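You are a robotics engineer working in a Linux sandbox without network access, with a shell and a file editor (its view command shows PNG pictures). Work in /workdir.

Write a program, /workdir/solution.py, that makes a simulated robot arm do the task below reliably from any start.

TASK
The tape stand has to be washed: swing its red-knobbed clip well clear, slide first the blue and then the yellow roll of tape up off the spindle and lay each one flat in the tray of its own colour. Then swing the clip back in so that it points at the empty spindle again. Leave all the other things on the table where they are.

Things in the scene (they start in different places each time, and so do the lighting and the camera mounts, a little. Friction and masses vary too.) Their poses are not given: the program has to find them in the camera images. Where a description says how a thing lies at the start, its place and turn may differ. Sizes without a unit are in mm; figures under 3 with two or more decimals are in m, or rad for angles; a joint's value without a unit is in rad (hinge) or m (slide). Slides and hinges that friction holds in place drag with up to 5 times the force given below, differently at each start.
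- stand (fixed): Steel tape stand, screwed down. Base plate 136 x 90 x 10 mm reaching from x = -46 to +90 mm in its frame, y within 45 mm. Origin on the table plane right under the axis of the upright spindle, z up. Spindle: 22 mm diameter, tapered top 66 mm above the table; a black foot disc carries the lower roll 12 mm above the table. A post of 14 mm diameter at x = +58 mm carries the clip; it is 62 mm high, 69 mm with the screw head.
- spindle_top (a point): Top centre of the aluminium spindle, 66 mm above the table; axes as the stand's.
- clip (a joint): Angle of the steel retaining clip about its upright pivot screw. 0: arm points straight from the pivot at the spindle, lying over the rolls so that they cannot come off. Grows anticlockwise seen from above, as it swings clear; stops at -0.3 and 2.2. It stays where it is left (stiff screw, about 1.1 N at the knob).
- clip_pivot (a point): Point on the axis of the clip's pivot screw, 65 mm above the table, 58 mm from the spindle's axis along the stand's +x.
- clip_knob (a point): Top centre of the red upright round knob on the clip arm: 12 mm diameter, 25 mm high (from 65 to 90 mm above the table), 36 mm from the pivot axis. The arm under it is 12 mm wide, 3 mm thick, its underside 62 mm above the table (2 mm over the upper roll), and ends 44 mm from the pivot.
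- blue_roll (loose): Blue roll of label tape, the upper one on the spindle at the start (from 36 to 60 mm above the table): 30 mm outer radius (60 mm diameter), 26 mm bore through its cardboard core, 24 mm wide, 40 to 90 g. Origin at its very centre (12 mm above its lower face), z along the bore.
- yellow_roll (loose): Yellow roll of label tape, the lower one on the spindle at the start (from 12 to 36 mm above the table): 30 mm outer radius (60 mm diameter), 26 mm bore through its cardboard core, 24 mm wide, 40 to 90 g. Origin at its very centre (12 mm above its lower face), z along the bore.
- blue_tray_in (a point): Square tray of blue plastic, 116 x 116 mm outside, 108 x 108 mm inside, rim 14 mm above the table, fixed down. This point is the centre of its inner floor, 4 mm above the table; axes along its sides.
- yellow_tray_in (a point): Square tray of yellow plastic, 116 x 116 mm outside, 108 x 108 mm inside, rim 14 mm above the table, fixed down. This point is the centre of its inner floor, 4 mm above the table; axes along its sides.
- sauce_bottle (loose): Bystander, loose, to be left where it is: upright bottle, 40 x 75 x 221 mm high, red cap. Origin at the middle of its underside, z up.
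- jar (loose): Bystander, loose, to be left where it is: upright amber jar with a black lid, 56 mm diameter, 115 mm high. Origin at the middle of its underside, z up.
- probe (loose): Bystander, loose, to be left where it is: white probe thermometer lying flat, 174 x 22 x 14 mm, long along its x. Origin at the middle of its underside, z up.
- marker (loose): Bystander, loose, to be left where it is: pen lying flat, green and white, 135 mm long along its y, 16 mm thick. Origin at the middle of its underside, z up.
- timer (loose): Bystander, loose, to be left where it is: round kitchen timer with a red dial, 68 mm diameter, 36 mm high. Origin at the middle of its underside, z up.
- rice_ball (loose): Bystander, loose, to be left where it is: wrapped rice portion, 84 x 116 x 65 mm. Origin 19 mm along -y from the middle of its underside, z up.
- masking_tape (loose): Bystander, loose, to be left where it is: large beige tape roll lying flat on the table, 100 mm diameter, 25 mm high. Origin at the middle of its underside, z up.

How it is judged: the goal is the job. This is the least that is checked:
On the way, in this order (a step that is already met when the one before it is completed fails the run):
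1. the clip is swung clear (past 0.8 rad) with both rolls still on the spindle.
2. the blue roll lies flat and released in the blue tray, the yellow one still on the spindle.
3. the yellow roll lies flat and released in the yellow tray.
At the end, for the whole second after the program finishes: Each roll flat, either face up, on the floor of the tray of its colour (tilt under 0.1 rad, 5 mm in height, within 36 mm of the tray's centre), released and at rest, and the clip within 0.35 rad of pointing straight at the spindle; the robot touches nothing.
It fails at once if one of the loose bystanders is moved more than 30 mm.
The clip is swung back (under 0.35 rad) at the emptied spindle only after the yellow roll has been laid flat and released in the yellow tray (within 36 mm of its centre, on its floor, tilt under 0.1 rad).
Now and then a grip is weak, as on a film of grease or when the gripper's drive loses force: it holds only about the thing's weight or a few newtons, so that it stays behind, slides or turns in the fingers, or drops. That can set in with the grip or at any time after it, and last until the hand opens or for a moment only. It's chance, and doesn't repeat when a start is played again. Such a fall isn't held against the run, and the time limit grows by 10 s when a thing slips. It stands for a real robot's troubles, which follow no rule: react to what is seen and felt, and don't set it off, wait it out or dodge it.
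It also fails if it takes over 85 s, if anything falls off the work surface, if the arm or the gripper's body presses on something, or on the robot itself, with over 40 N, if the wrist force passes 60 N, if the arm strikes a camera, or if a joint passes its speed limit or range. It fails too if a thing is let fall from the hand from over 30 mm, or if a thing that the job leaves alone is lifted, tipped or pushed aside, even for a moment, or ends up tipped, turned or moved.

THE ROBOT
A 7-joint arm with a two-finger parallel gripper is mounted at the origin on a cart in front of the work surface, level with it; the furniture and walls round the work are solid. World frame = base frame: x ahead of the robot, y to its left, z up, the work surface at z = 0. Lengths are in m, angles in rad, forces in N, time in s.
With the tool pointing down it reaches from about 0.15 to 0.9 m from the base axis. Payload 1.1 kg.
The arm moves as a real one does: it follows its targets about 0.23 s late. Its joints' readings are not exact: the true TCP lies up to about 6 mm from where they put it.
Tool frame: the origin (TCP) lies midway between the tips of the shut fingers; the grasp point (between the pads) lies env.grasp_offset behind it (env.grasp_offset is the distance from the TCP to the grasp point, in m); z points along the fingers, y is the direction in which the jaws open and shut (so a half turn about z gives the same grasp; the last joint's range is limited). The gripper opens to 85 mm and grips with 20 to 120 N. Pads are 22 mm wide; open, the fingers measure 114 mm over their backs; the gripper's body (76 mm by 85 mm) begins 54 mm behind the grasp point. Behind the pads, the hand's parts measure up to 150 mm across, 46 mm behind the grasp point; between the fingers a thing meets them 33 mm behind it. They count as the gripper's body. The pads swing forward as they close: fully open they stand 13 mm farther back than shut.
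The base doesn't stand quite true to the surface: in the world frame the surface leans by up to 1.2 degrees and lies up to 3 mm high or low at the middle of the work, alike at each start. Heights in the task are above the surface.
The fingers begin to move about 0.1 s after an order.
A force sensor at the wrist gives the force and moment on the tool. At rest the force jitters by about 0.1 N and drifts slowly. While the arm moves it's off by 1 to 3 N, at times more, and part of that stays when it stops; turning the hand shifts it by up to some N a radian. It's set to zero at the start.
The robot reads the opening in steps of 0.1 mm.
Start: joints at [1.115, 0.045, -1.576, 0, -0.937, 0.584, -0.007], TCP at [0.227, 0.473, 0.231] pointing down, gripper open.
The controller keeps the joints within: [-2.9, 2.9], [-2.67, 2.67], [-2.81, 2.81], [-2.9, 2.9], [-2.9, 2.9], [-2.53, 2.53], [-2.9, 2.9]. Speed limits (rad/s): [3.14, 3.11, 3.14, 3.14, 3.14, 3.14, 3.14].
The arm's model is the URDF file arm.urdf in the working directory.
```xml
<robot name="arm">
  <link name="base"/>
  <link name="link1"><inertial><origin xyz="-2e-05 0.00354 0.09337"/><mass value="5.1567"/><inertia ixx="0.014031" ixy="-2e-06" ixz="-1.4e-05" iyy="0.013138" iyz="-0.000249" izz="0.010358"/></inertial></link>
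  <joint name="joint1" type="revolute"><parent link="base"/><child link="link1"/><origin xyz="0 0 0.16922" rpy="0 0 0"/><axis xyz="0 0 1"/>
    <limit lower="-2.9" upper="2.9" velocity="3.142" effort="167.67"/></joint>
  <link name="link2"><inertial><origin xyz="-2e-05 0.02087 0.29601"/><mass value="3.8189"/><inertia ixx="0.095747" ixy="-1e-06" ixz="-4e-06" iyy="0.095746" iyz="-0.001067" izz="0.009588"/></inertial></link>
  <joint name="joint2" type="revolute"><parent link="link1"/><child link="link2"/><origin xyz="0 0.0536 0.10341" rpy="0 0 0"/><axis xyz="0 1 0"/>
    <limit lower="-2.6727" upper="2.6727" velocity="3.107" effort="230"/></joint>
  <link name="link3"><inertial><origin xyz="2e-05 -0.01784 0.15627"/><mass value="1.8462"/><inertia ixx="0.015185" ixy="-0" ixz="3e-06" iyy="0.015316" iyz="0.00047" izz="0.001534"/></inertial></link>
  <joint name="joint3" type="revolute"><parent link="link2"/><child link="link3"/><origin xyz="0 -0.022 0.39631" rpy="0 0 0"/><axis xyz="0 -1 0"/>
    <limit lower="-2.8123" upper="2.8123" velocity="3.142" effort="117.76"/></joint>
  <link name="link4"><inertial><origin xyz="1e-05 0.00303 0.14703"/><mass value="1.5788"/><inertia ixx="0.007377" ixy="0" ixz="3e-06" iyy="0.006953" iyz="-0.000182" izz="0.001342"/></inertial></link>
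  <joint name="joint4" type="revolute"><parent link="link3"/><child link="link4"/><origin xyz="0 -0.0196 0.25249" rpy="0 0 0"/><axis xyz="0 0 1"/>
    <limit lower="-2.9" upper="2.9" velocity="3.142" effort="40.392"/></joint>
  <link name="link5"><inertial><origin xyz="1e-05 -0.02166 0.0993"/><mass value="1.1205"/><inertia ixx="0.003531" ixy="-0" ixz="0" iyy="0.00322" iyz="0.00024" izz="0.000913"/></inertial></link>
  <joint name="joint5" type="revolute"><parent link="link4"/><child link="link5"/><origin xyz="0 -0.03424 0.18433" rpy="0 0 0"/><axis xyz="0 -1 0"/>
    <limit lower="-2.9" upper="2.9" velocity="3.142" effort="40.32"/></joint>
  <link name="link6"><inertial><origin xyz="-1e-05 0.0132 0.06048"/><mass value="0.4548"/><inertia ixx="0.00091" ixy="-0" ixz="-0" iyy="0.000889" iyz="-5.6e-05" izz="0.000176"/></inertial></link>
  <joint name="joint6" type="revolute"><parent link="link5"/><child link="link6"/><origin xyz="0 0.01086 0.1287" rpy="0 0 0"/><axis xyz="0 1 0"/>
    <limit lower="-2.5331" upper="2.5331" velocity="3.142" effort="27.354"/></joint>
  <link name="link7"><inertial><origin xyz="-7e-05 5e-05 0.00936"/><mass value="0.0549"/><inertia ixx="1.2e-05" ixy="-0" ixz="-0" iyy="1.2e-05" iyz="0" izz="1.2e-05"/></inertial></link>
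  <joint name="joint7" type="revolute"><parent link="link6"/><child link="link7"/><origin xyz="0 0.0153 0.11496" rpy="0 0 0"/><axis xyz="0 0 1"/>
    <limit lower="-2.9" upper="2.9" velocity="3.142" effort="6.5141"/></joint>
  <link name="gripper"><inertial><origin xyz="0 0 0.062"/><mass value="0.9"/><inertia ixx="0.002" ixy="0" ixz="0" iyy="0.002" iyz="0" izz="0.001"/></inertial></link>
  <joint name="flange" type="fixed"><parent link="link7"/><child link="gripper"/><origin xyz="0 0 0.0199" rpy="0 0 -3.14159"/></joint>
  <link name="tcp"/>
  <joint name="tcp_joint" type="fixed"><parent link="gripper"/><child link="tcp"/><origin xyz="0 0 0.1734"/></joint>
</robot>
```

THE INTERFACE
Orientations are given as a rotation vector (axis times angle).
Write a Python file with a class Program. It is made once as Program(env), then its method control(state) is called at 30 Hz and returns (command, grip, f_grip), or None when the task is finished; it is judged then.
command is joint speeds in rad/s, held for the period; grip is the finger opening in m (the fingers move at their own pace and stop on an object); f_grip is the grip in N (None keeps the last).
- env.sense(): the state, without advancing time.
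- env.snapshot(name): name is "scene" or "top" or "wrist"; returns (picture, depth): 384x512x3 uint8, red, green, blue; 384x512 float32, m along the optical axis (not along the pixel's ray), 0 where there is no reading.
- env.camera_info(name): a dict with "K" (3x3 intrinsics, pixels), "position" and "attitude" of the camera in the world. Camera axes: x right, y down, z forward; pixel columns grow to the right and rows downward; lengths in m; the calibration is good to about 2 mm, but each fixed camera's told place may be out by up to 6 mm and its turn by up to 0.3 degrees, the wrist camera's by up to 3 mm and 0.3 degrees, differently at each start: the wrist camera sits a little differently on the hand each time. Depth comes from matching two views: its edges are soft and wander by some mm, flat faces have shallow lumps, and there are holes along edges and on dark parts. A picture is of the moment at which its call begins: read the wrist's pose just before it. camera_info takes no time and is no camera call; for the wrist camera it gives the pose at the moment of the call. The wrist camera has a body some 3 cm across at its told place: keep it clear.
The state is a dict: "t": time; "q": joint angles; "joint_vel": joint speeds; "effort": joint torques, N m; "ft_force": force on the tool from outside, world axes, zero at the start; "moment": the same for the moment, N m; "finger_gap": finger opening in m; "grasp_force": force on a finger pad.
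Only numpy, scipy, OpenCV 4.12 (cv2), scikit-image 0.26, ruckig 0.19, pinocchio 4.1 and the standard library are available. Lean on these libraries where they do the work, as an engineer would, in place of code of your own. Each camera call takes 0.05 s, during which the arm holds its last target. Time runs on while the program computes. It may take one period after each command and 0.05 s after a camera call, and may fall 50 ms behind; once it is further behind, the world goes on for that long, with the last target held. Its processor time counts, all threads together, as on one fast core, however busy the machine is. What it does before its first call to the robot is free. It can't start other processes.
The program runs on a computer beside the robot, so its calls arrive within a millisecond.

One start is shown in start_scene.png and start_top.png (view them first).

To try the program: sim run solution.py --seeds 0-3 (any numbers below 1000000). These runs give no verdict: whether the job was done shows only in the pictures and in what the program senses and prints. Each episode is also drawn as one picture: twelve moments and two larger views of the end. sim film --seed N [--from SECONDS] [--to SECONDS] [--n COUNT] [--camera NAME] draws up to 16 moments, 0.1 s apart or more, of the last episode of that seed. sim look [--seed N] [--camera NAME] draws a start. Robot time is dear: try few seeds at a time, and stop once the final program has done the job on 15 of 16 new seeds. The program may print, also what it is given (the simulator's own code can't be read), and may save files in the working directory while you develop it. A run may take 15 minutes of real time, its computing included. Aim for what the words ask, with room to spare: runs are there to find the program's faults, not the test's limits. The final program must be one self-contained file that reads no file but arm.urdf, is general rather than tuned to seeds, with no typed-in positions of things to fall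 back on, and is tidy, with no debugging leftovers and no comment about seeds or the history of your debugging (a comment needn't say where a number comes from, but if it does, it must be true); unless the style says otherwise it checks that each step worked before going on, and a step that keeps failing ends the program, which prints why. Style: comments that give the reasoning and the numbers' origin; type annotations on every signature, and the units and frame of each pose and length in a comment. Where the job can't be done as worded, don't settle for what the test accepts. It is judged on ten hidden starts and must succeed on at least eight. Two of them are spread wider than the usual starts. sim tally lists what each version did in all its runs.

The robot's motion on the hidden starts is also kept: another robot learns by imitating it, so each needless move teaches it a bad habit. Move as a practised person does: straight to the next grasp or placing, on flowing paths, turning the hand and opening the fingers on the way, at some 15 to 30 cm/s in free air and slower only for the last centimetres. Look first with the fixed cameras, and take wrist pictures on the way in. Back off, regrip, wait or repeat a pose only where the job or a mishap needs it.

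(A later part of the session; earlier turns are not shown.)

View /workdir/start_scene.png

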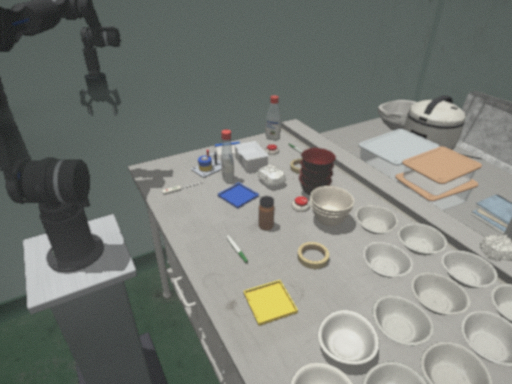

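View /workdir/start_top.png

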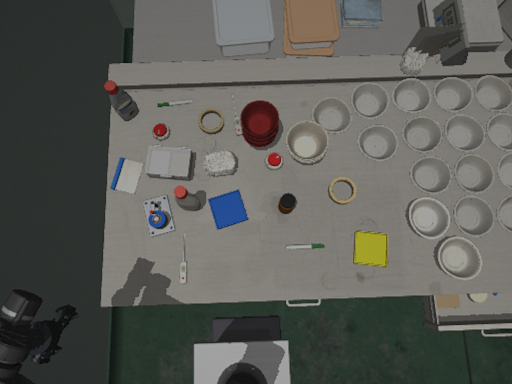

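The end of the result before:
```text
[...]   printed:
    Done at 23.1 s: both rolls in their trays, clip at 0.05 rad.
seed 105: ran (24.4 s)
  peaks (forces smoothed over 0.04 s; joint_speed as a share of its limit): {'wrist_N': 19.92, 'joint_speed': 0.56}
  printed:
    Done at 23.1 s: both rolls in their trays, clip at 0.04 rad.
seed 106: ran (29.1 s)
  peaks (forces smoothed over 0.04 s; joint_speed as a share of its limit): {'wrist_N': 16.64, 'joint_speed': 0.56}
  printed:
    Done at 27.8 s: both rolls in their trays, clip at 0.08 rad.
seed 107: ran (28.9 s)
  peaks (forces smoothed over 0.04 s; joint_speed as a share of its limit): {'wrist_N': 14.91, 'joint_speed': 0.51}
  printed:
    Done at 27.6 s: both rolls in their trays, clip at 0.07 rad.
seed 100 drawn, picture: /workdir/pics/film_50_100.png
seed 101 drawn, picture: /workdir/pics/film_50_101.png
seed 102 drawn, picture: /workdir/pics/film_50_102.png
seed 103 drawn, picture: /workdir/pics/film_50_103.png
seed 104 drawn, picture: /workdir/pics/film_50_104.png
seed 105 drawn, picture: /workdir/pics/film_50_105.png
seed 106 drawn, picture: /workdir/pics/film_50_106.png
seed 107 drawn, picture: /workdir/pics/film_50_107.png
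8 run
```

```bash
cd /workdir; sim run solution.py --seeds 108-115 | grep -v drawn; cat > dev/ends.py <<'E'
import cv2,glob,numpy as np
T=[]
for s in range(100,116):
    im=cv2.imread(sorted(glob.glob(f'pics/film_*_{s}.png'))[-1])
    a,b=im[0:225,0:300],im[450:675,900:1200]
    d=cv2.absdiff(a,b).max(2);d=cv2.cvtColor(np.clip(d.astype(int)*4,0,255).astype(np.uint8),cv2.COLOR_GRAY2BGR)
    t=np.hstack([im[790:1050,700:1100],cv2.resize(im[760:1020,200:400],(200,260)),cv2.resize(d[60:200,70:240],(316,260))]);cv2.putText(t,str(s),(5,20),0,.7,(0,255,255),2);T.append(t)
for k in (0,8): cv2.imwrite(f'pics/end{k}.png',np.vstack([np.hstack(T[i:i+2]) for i in range(k,k+8,2)]))
E
python dev/ends.py
```

View /workdir/pics/end0.png

View /workdir/pics/end8.png

```text
seed 108: ran (29.68 s)
  peaks (forces smoothed over 0.04 s; joint_speed as a share of its limit): {'wrist_N': 17.84, 'joint_speed': 0.52}
  printed:
    18.1 s: the yellow roll is still to do: it slipped from the fingers.
    Done at 28.4 s: both rolls in their trays, clip at 0.09 rad.
seed 109: ran (27.33 s)
  peaks (forces smoothed over 0.04 s; joint_speed as a share of its limit): {'wrist_N': 16.76, 'joint_speed': 0.55}
  printed:
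    Done at 26.0 s: both rolls in their trays, clip at 0.03 rad.
seed 110: ran (31.2 s)
  peaks (forces smoothed over 0.04 s; joint_speed as a share of its limit): {'wrist_N': 16.17, 'joint_speed': 0.55}
  printed:
    Done at 29.9 s: both rolls in their trays, clip at 0.11 rad.
seed 111: ran (30.73 s)
  peaks (forces smoothed over 0.04 s; joint_speed as a share of its limit): {'wrist_N': 16.1, 'joint_speed': 0.51}
  printed:
    Done at 29.4 s: both rolls in their trays, clip at 0.01 rad.
seed 112: ran (25.57 s)
  peaks (forces smoothed over 0.04 s; joint_speed as a share of its limit): {'wrist_N': 19.38, 'joint_speed': 0.53}
  printed:
    Done at 24.3 s: both rolls in their trays, clip at 0.07 rad.
seed 113: ran (25.87 s)
  peaks (forces smoothed over 0.04 s; joint_speed as a share of its limit): {'wrist_N': 18.87, 'joint_speed': 0.58}
  printed:
    Done at 24.6 s: both rolls in their trays, clip at 0.02 rad.
seed 114: ran (28.52 s)
  peaks (forces smoothed over 0.04 s; joint_speed as a share of its limit): {'wrist_N': 18.88, 'joint_speed': 0.55}
  printed:
    7.6 s: the blue roll is still to do: it slipped from the fingers.
    Done at 27.2 s: both rolls in their trays, clip at 0.03 rad.
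seed 115: ran (25.73 s)
  peaks (forces smoothed over 0.04 s; joint_speed as a share of its limit): {'wrist_N': 21.37, 'joint_speed': 0.53}
  printed:
    Done at 24.4 s: both rolls in their trays, clip at 0.01 rad.
8 run
```

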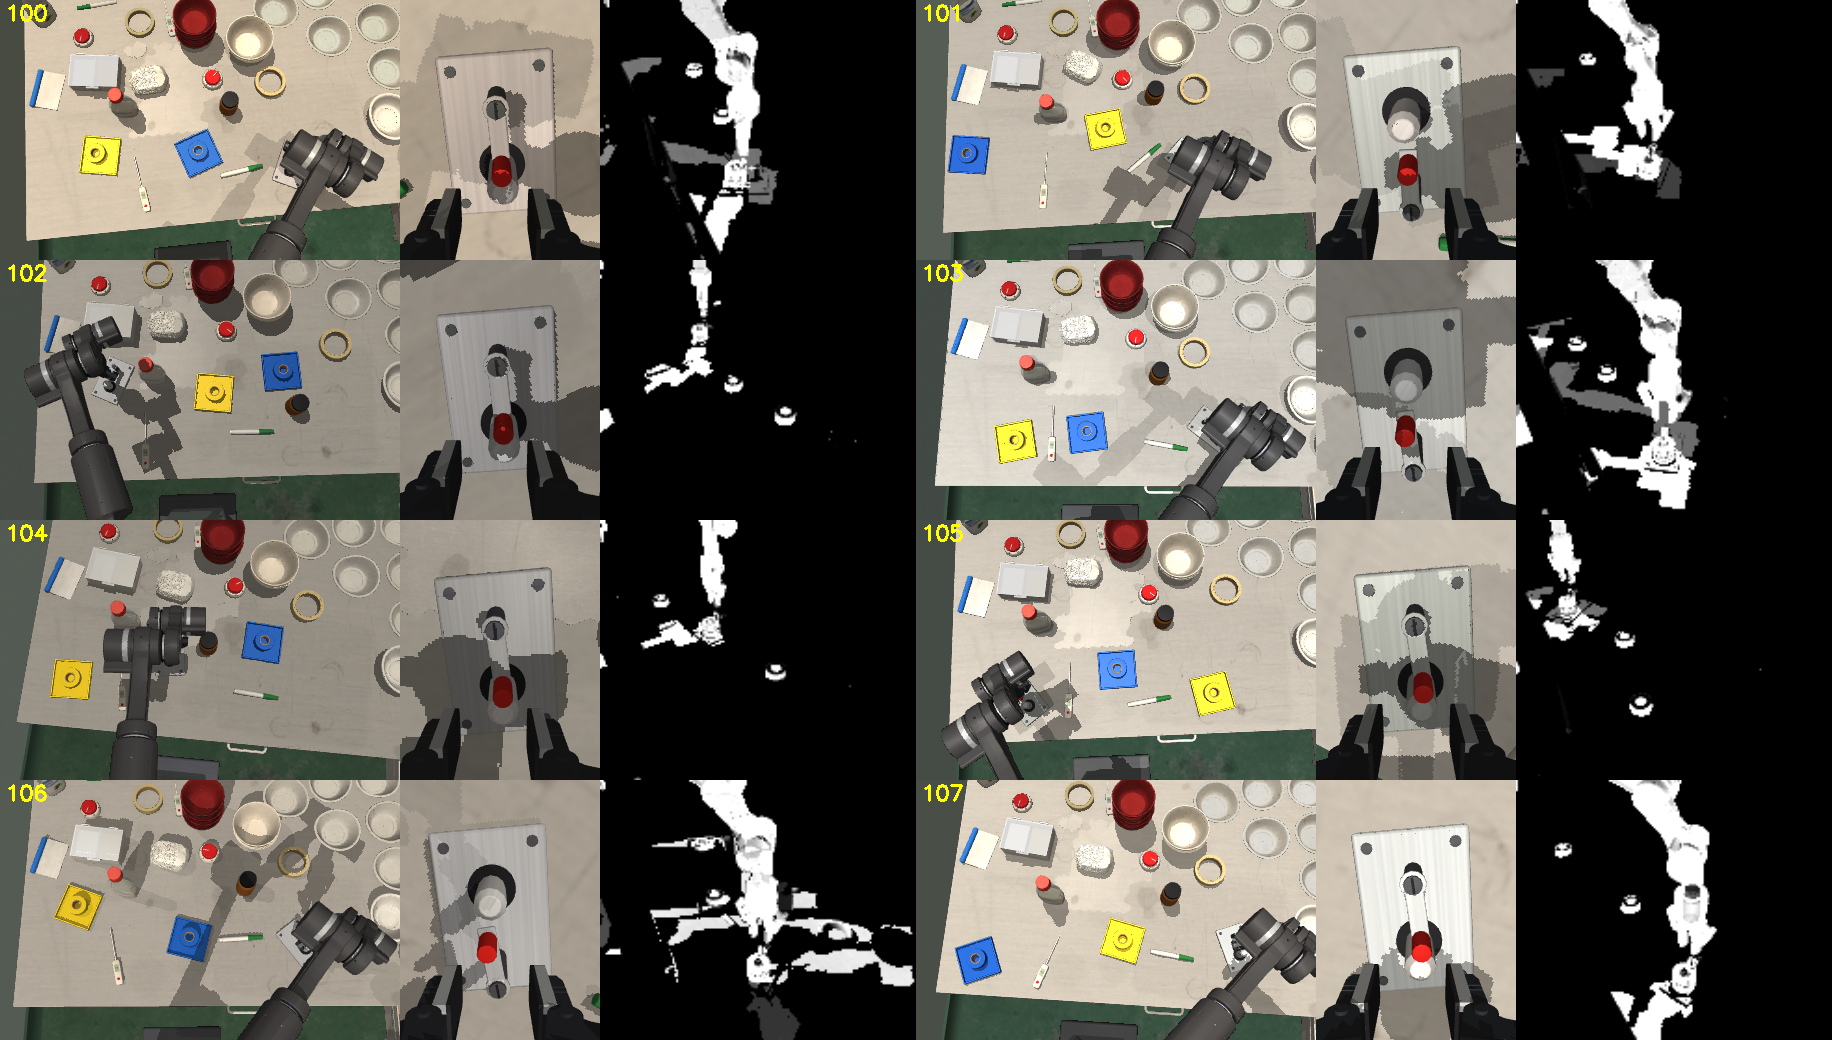

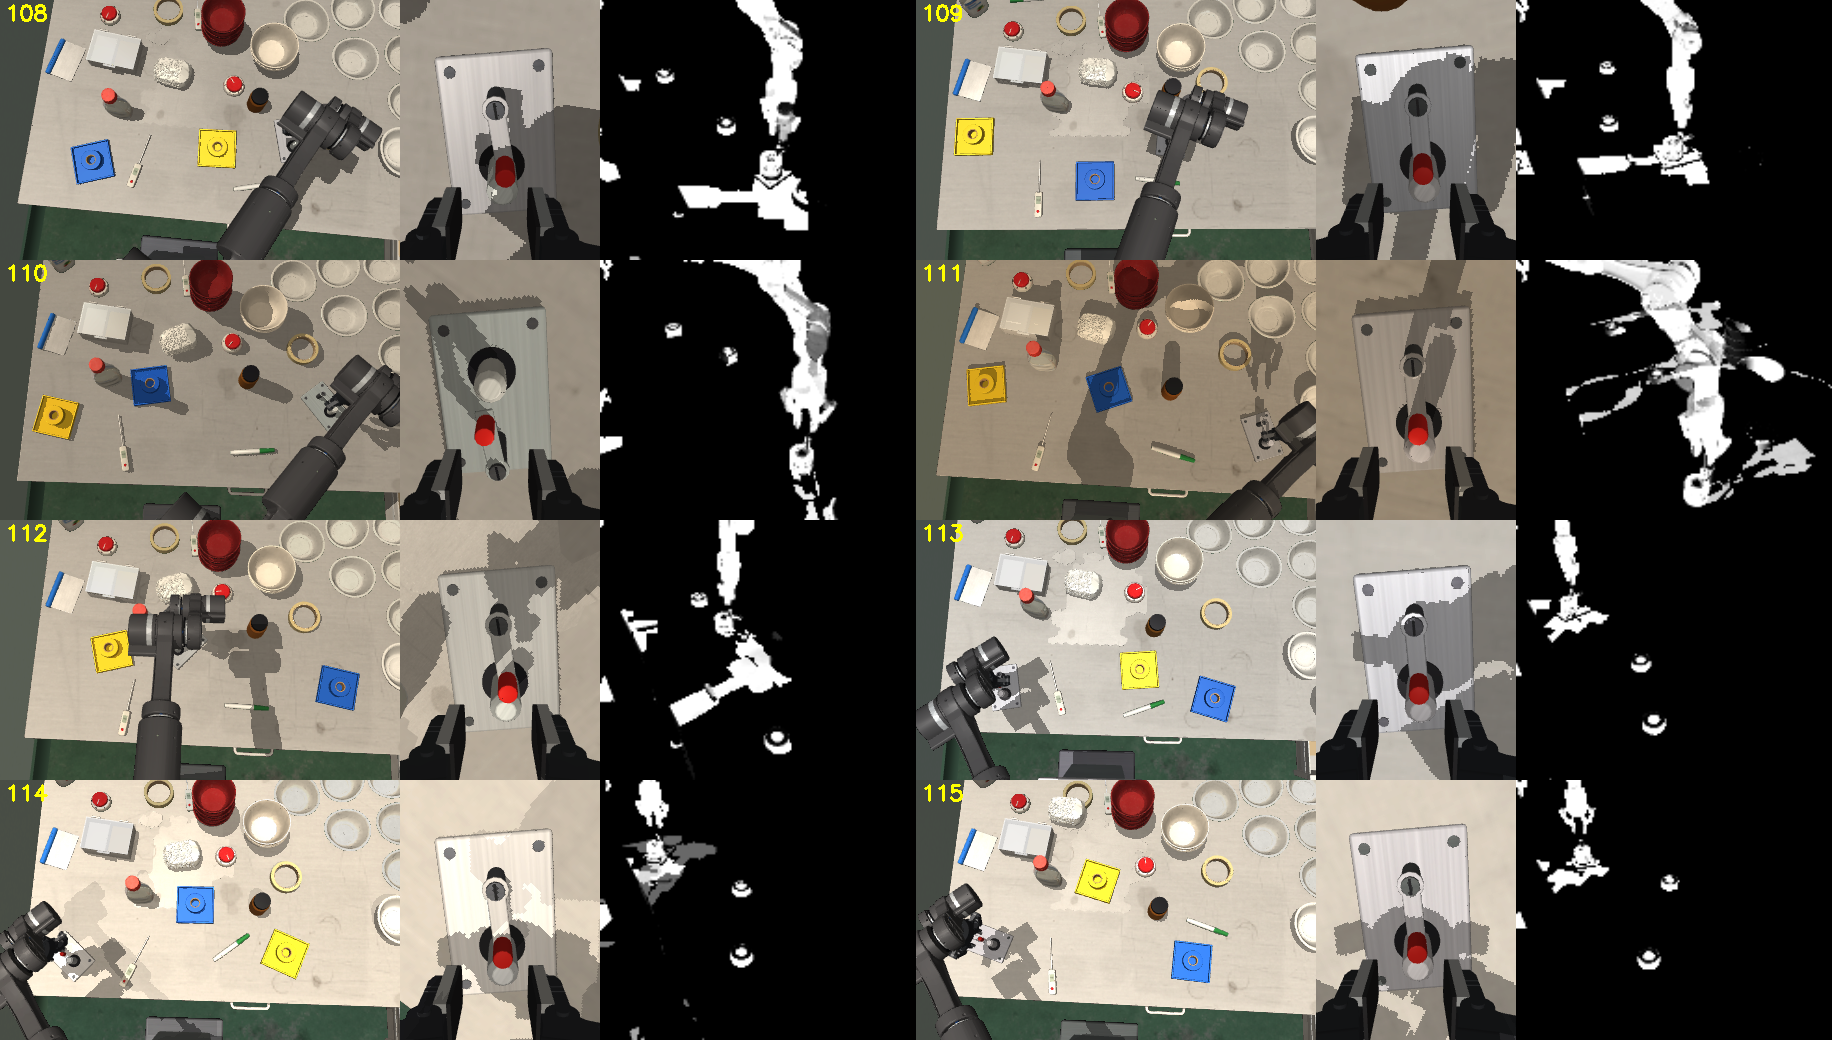

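```bash
cd /workdir; sim tally | tail -20; rm -rf logs logs_a data data2 __pycache__; grep -n -i -E "seed|debug|pickle|open\(" solution.py; wc -l solution.py
```

```text
version 1, dev/cap.py: 16 runs, on seeds 0-15; peak wrist force 0 N, highest fall 0 mm, largest shift of a thing to be left alone 0 mm
version 2, dev/probe.py: 4 runs, on seeds 0-3; peak wrist force 1 N, highest fall 0 mm, largest shift of a thing to be left alone 0 mm
version 3, dev/logged.py: 2 runs, on seeds 0-1; peak wrist force 29 N, highest fall 0 mm, largest shift of a thing to be left alone 0 mm
version 4, dev/logged.py: 8 runs, on seeds 2-9; peak wrist force 21 N, highest fall 1 mm, largest shift of a thing to be left alone 0 mm
version 5, dev/logged.py: 6 runs, on seeds 10-15; peak wrist force 55 N, highest fall 128 mm, largest shift of a thing to be left alone 46 mm
version 6, dev/logged.py: 6 runs, on seeds 16-21; peak wrist force 44 N, highest fall 209 mm, largest shift of a thing to be left alone 0 mm
version 7, solution.py as it stands: 16 runs, on seeds 100-115; peak wrist force 22 N, highest fall 4 mm, largest shift of a thing to be left alone 0 mm
1053 solution.py
```

```bash
cd /workdir; python - <<'E'
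import cv2,numpy as np
R=[]
for s in range(10,16):
    im=cv2.imread(f'pics/film_36_{s}.png')
    fr=[im[r*225:(r+1)*225,c*300:(c+1)*300][80:190,80:230] for r in range(3) for c in range(4)]
    R.append(np.hstack([cv2.resize(fr[i],None,fx=2.1,fy=2.1,interpolation=cv2.INTER_CUBIC) for i in (0,3,4,6,8,11)]))
cv2.imwrite('pics/w.png',np.vstack(R))
E
```

View /workdir/pics/w.png

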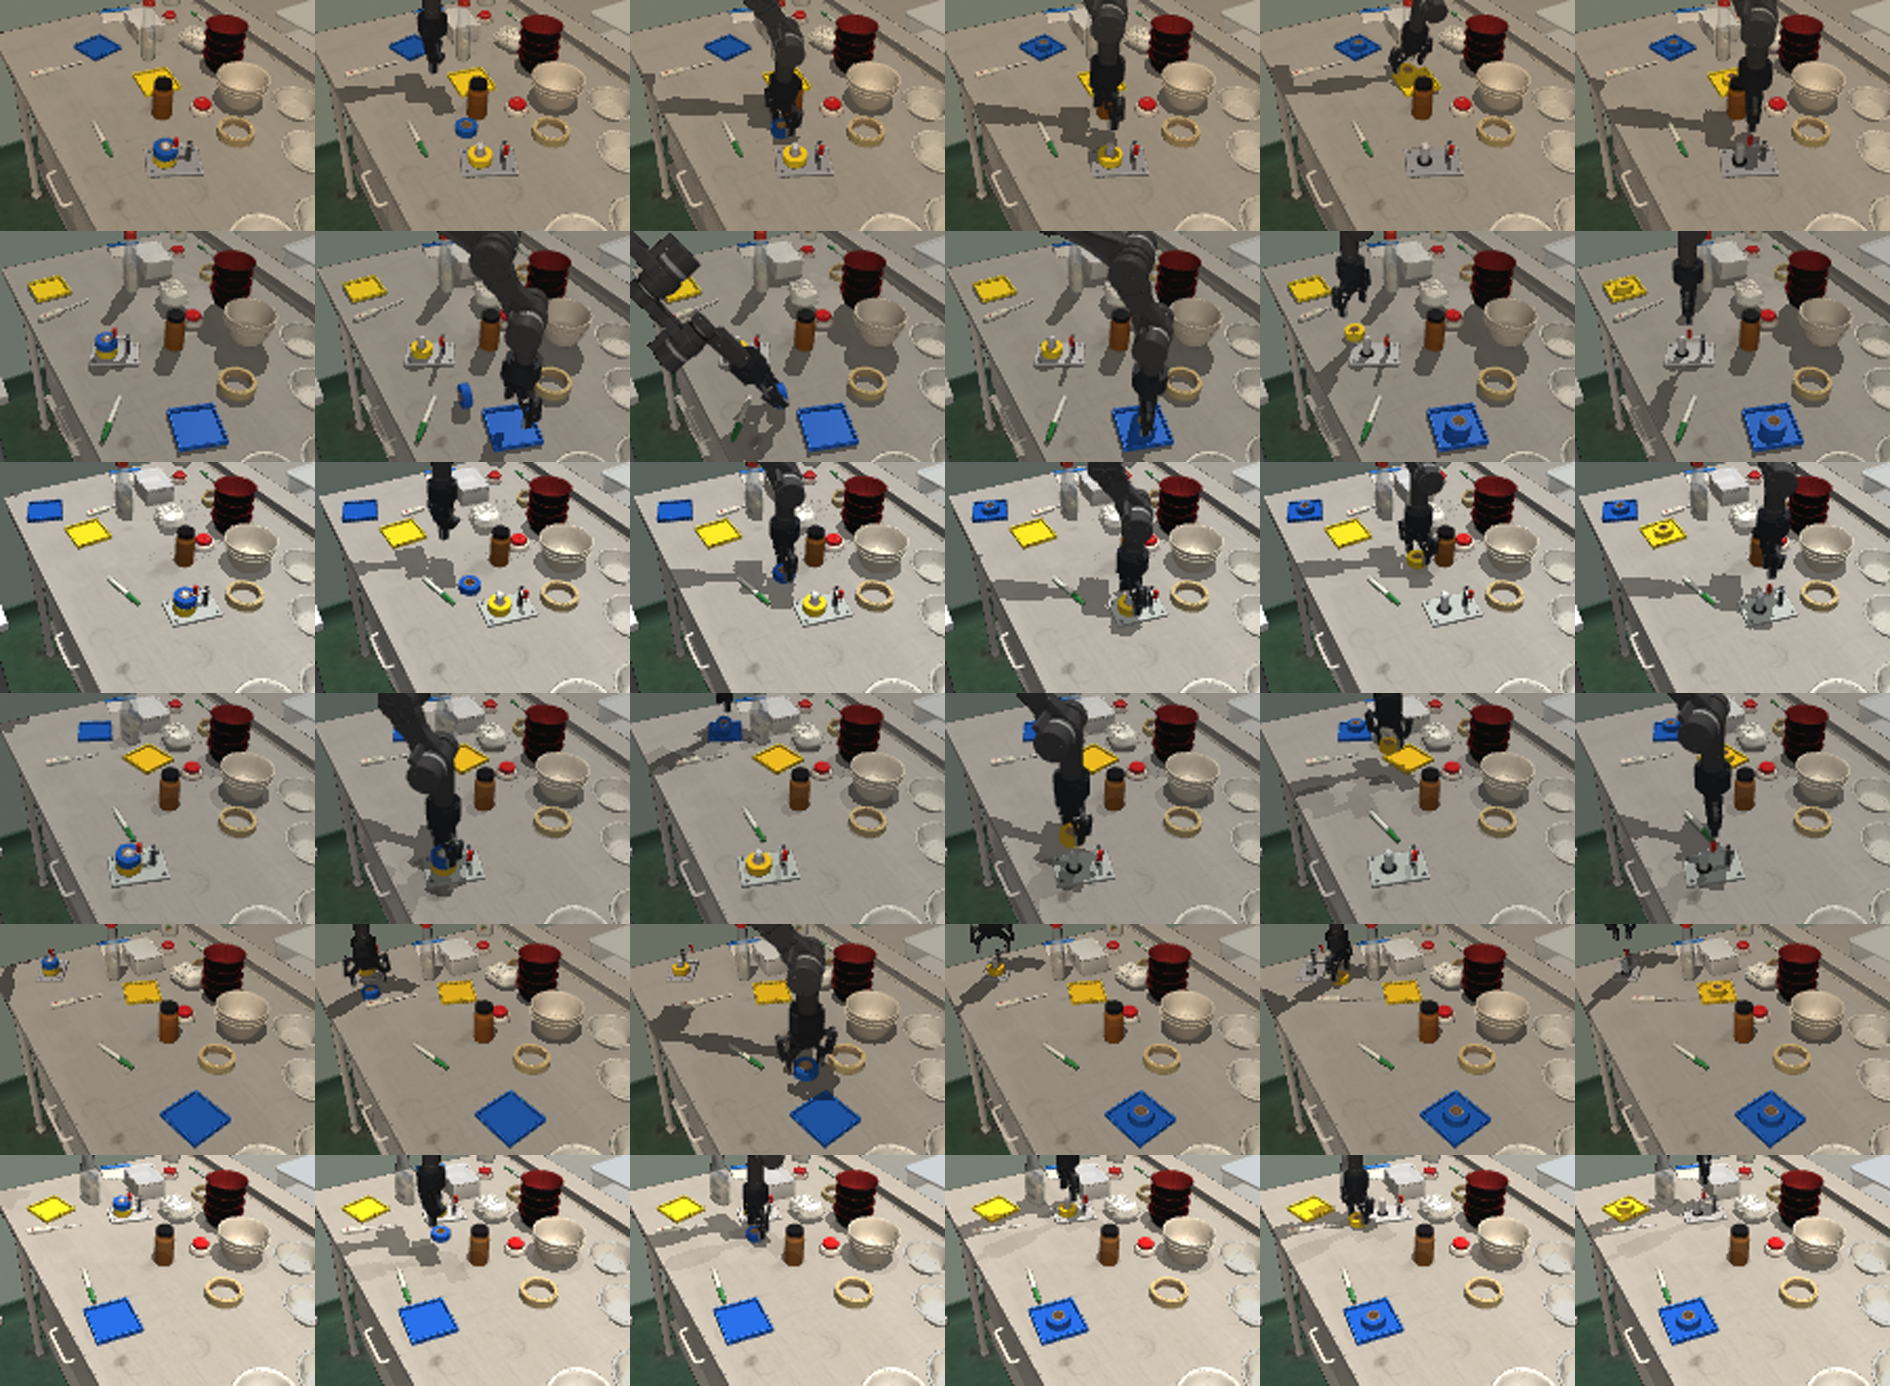

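```bash
cd /workdir; sim film --seed 14 --from 24.8 --to 30.0 --n 16 --camera wrist; sim film --seed 14 --from 7.5 --to 12.5 --n 16 --camera wrist;  sim film --seed 13 --from 17.9 --to 22.6 --n 16 --camera scene
```

```text
picture: /workdir/pics/part_1_14.png
picture: /workdir/pics/part_2_14.png
picture: /workdir/pics/part_3_13.png
```

View /workdir/pics/part_1_14.png

View /workdir/pics/part_2_14.png

View /workdir/pics/part_3_13.png

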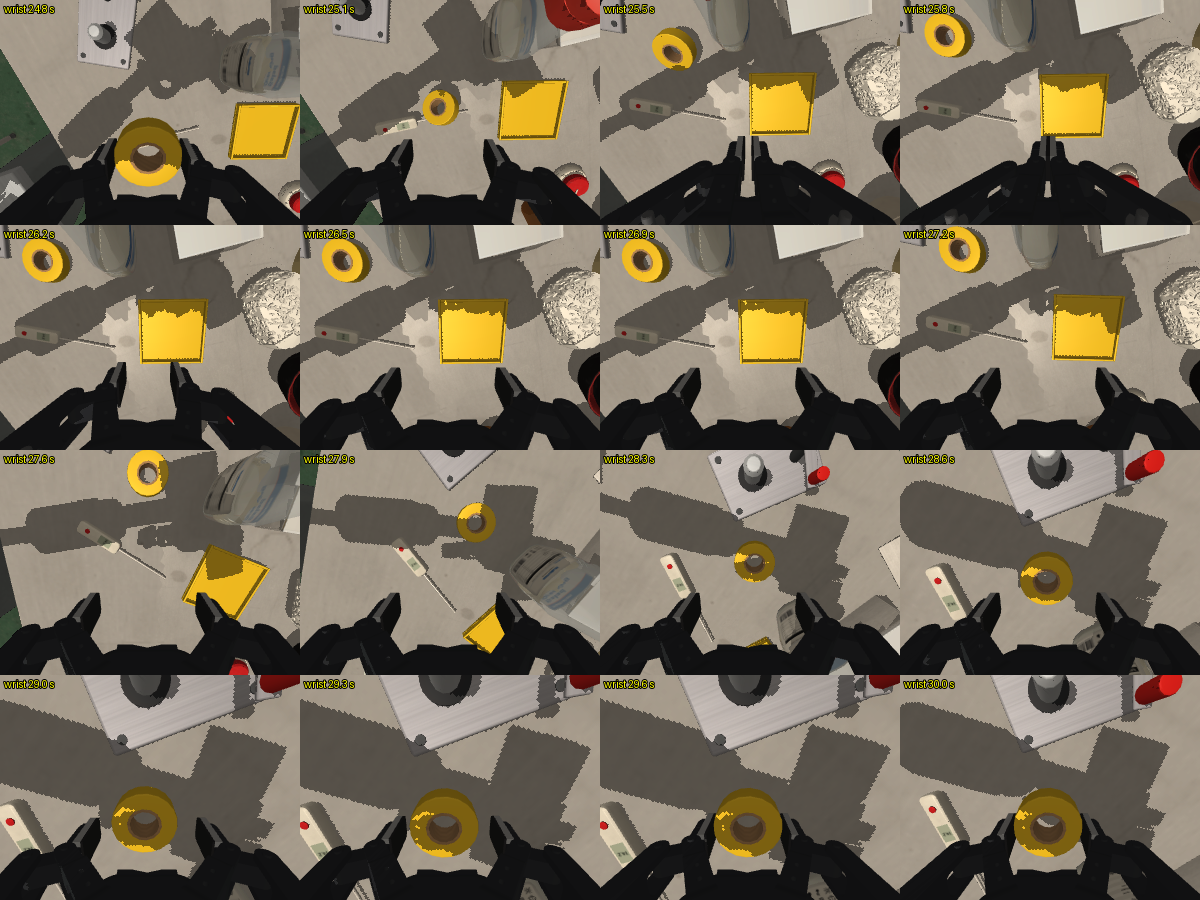

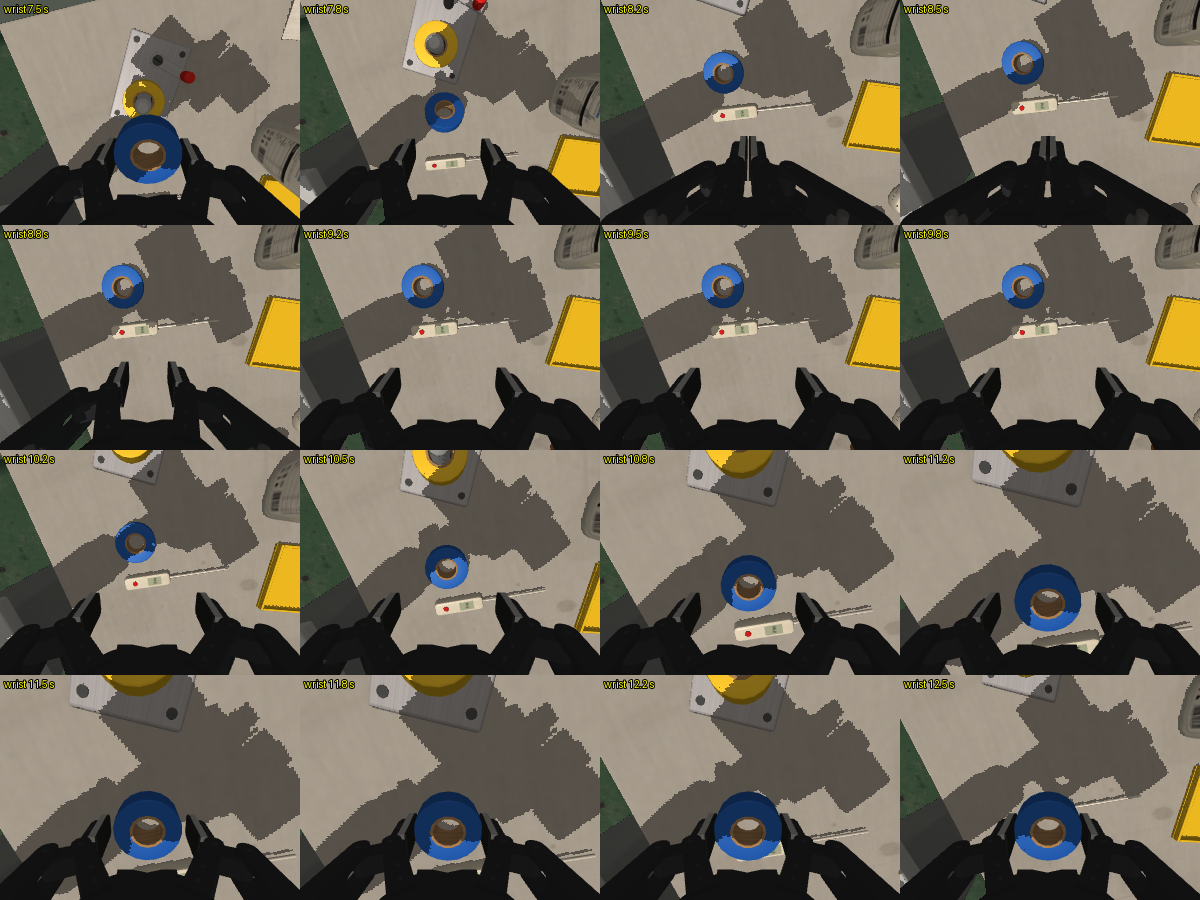

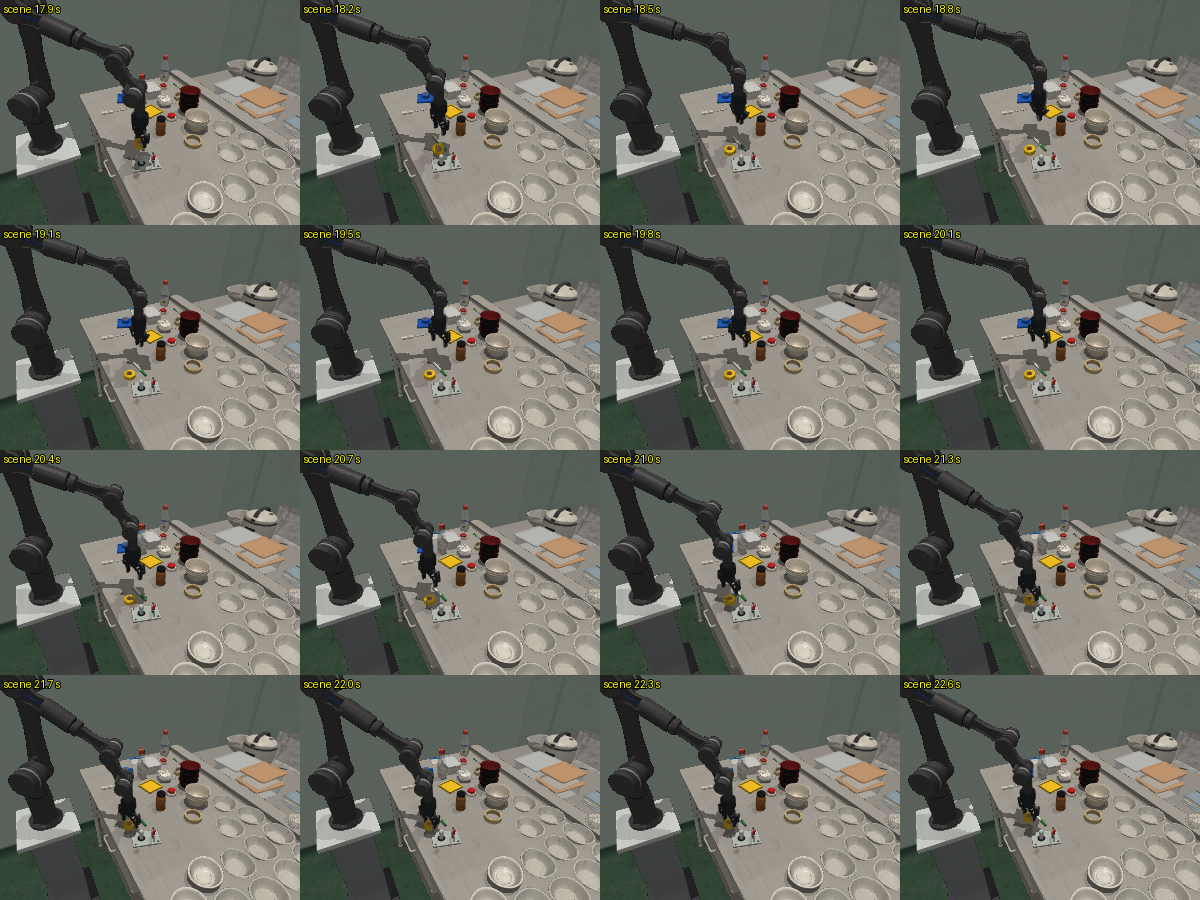

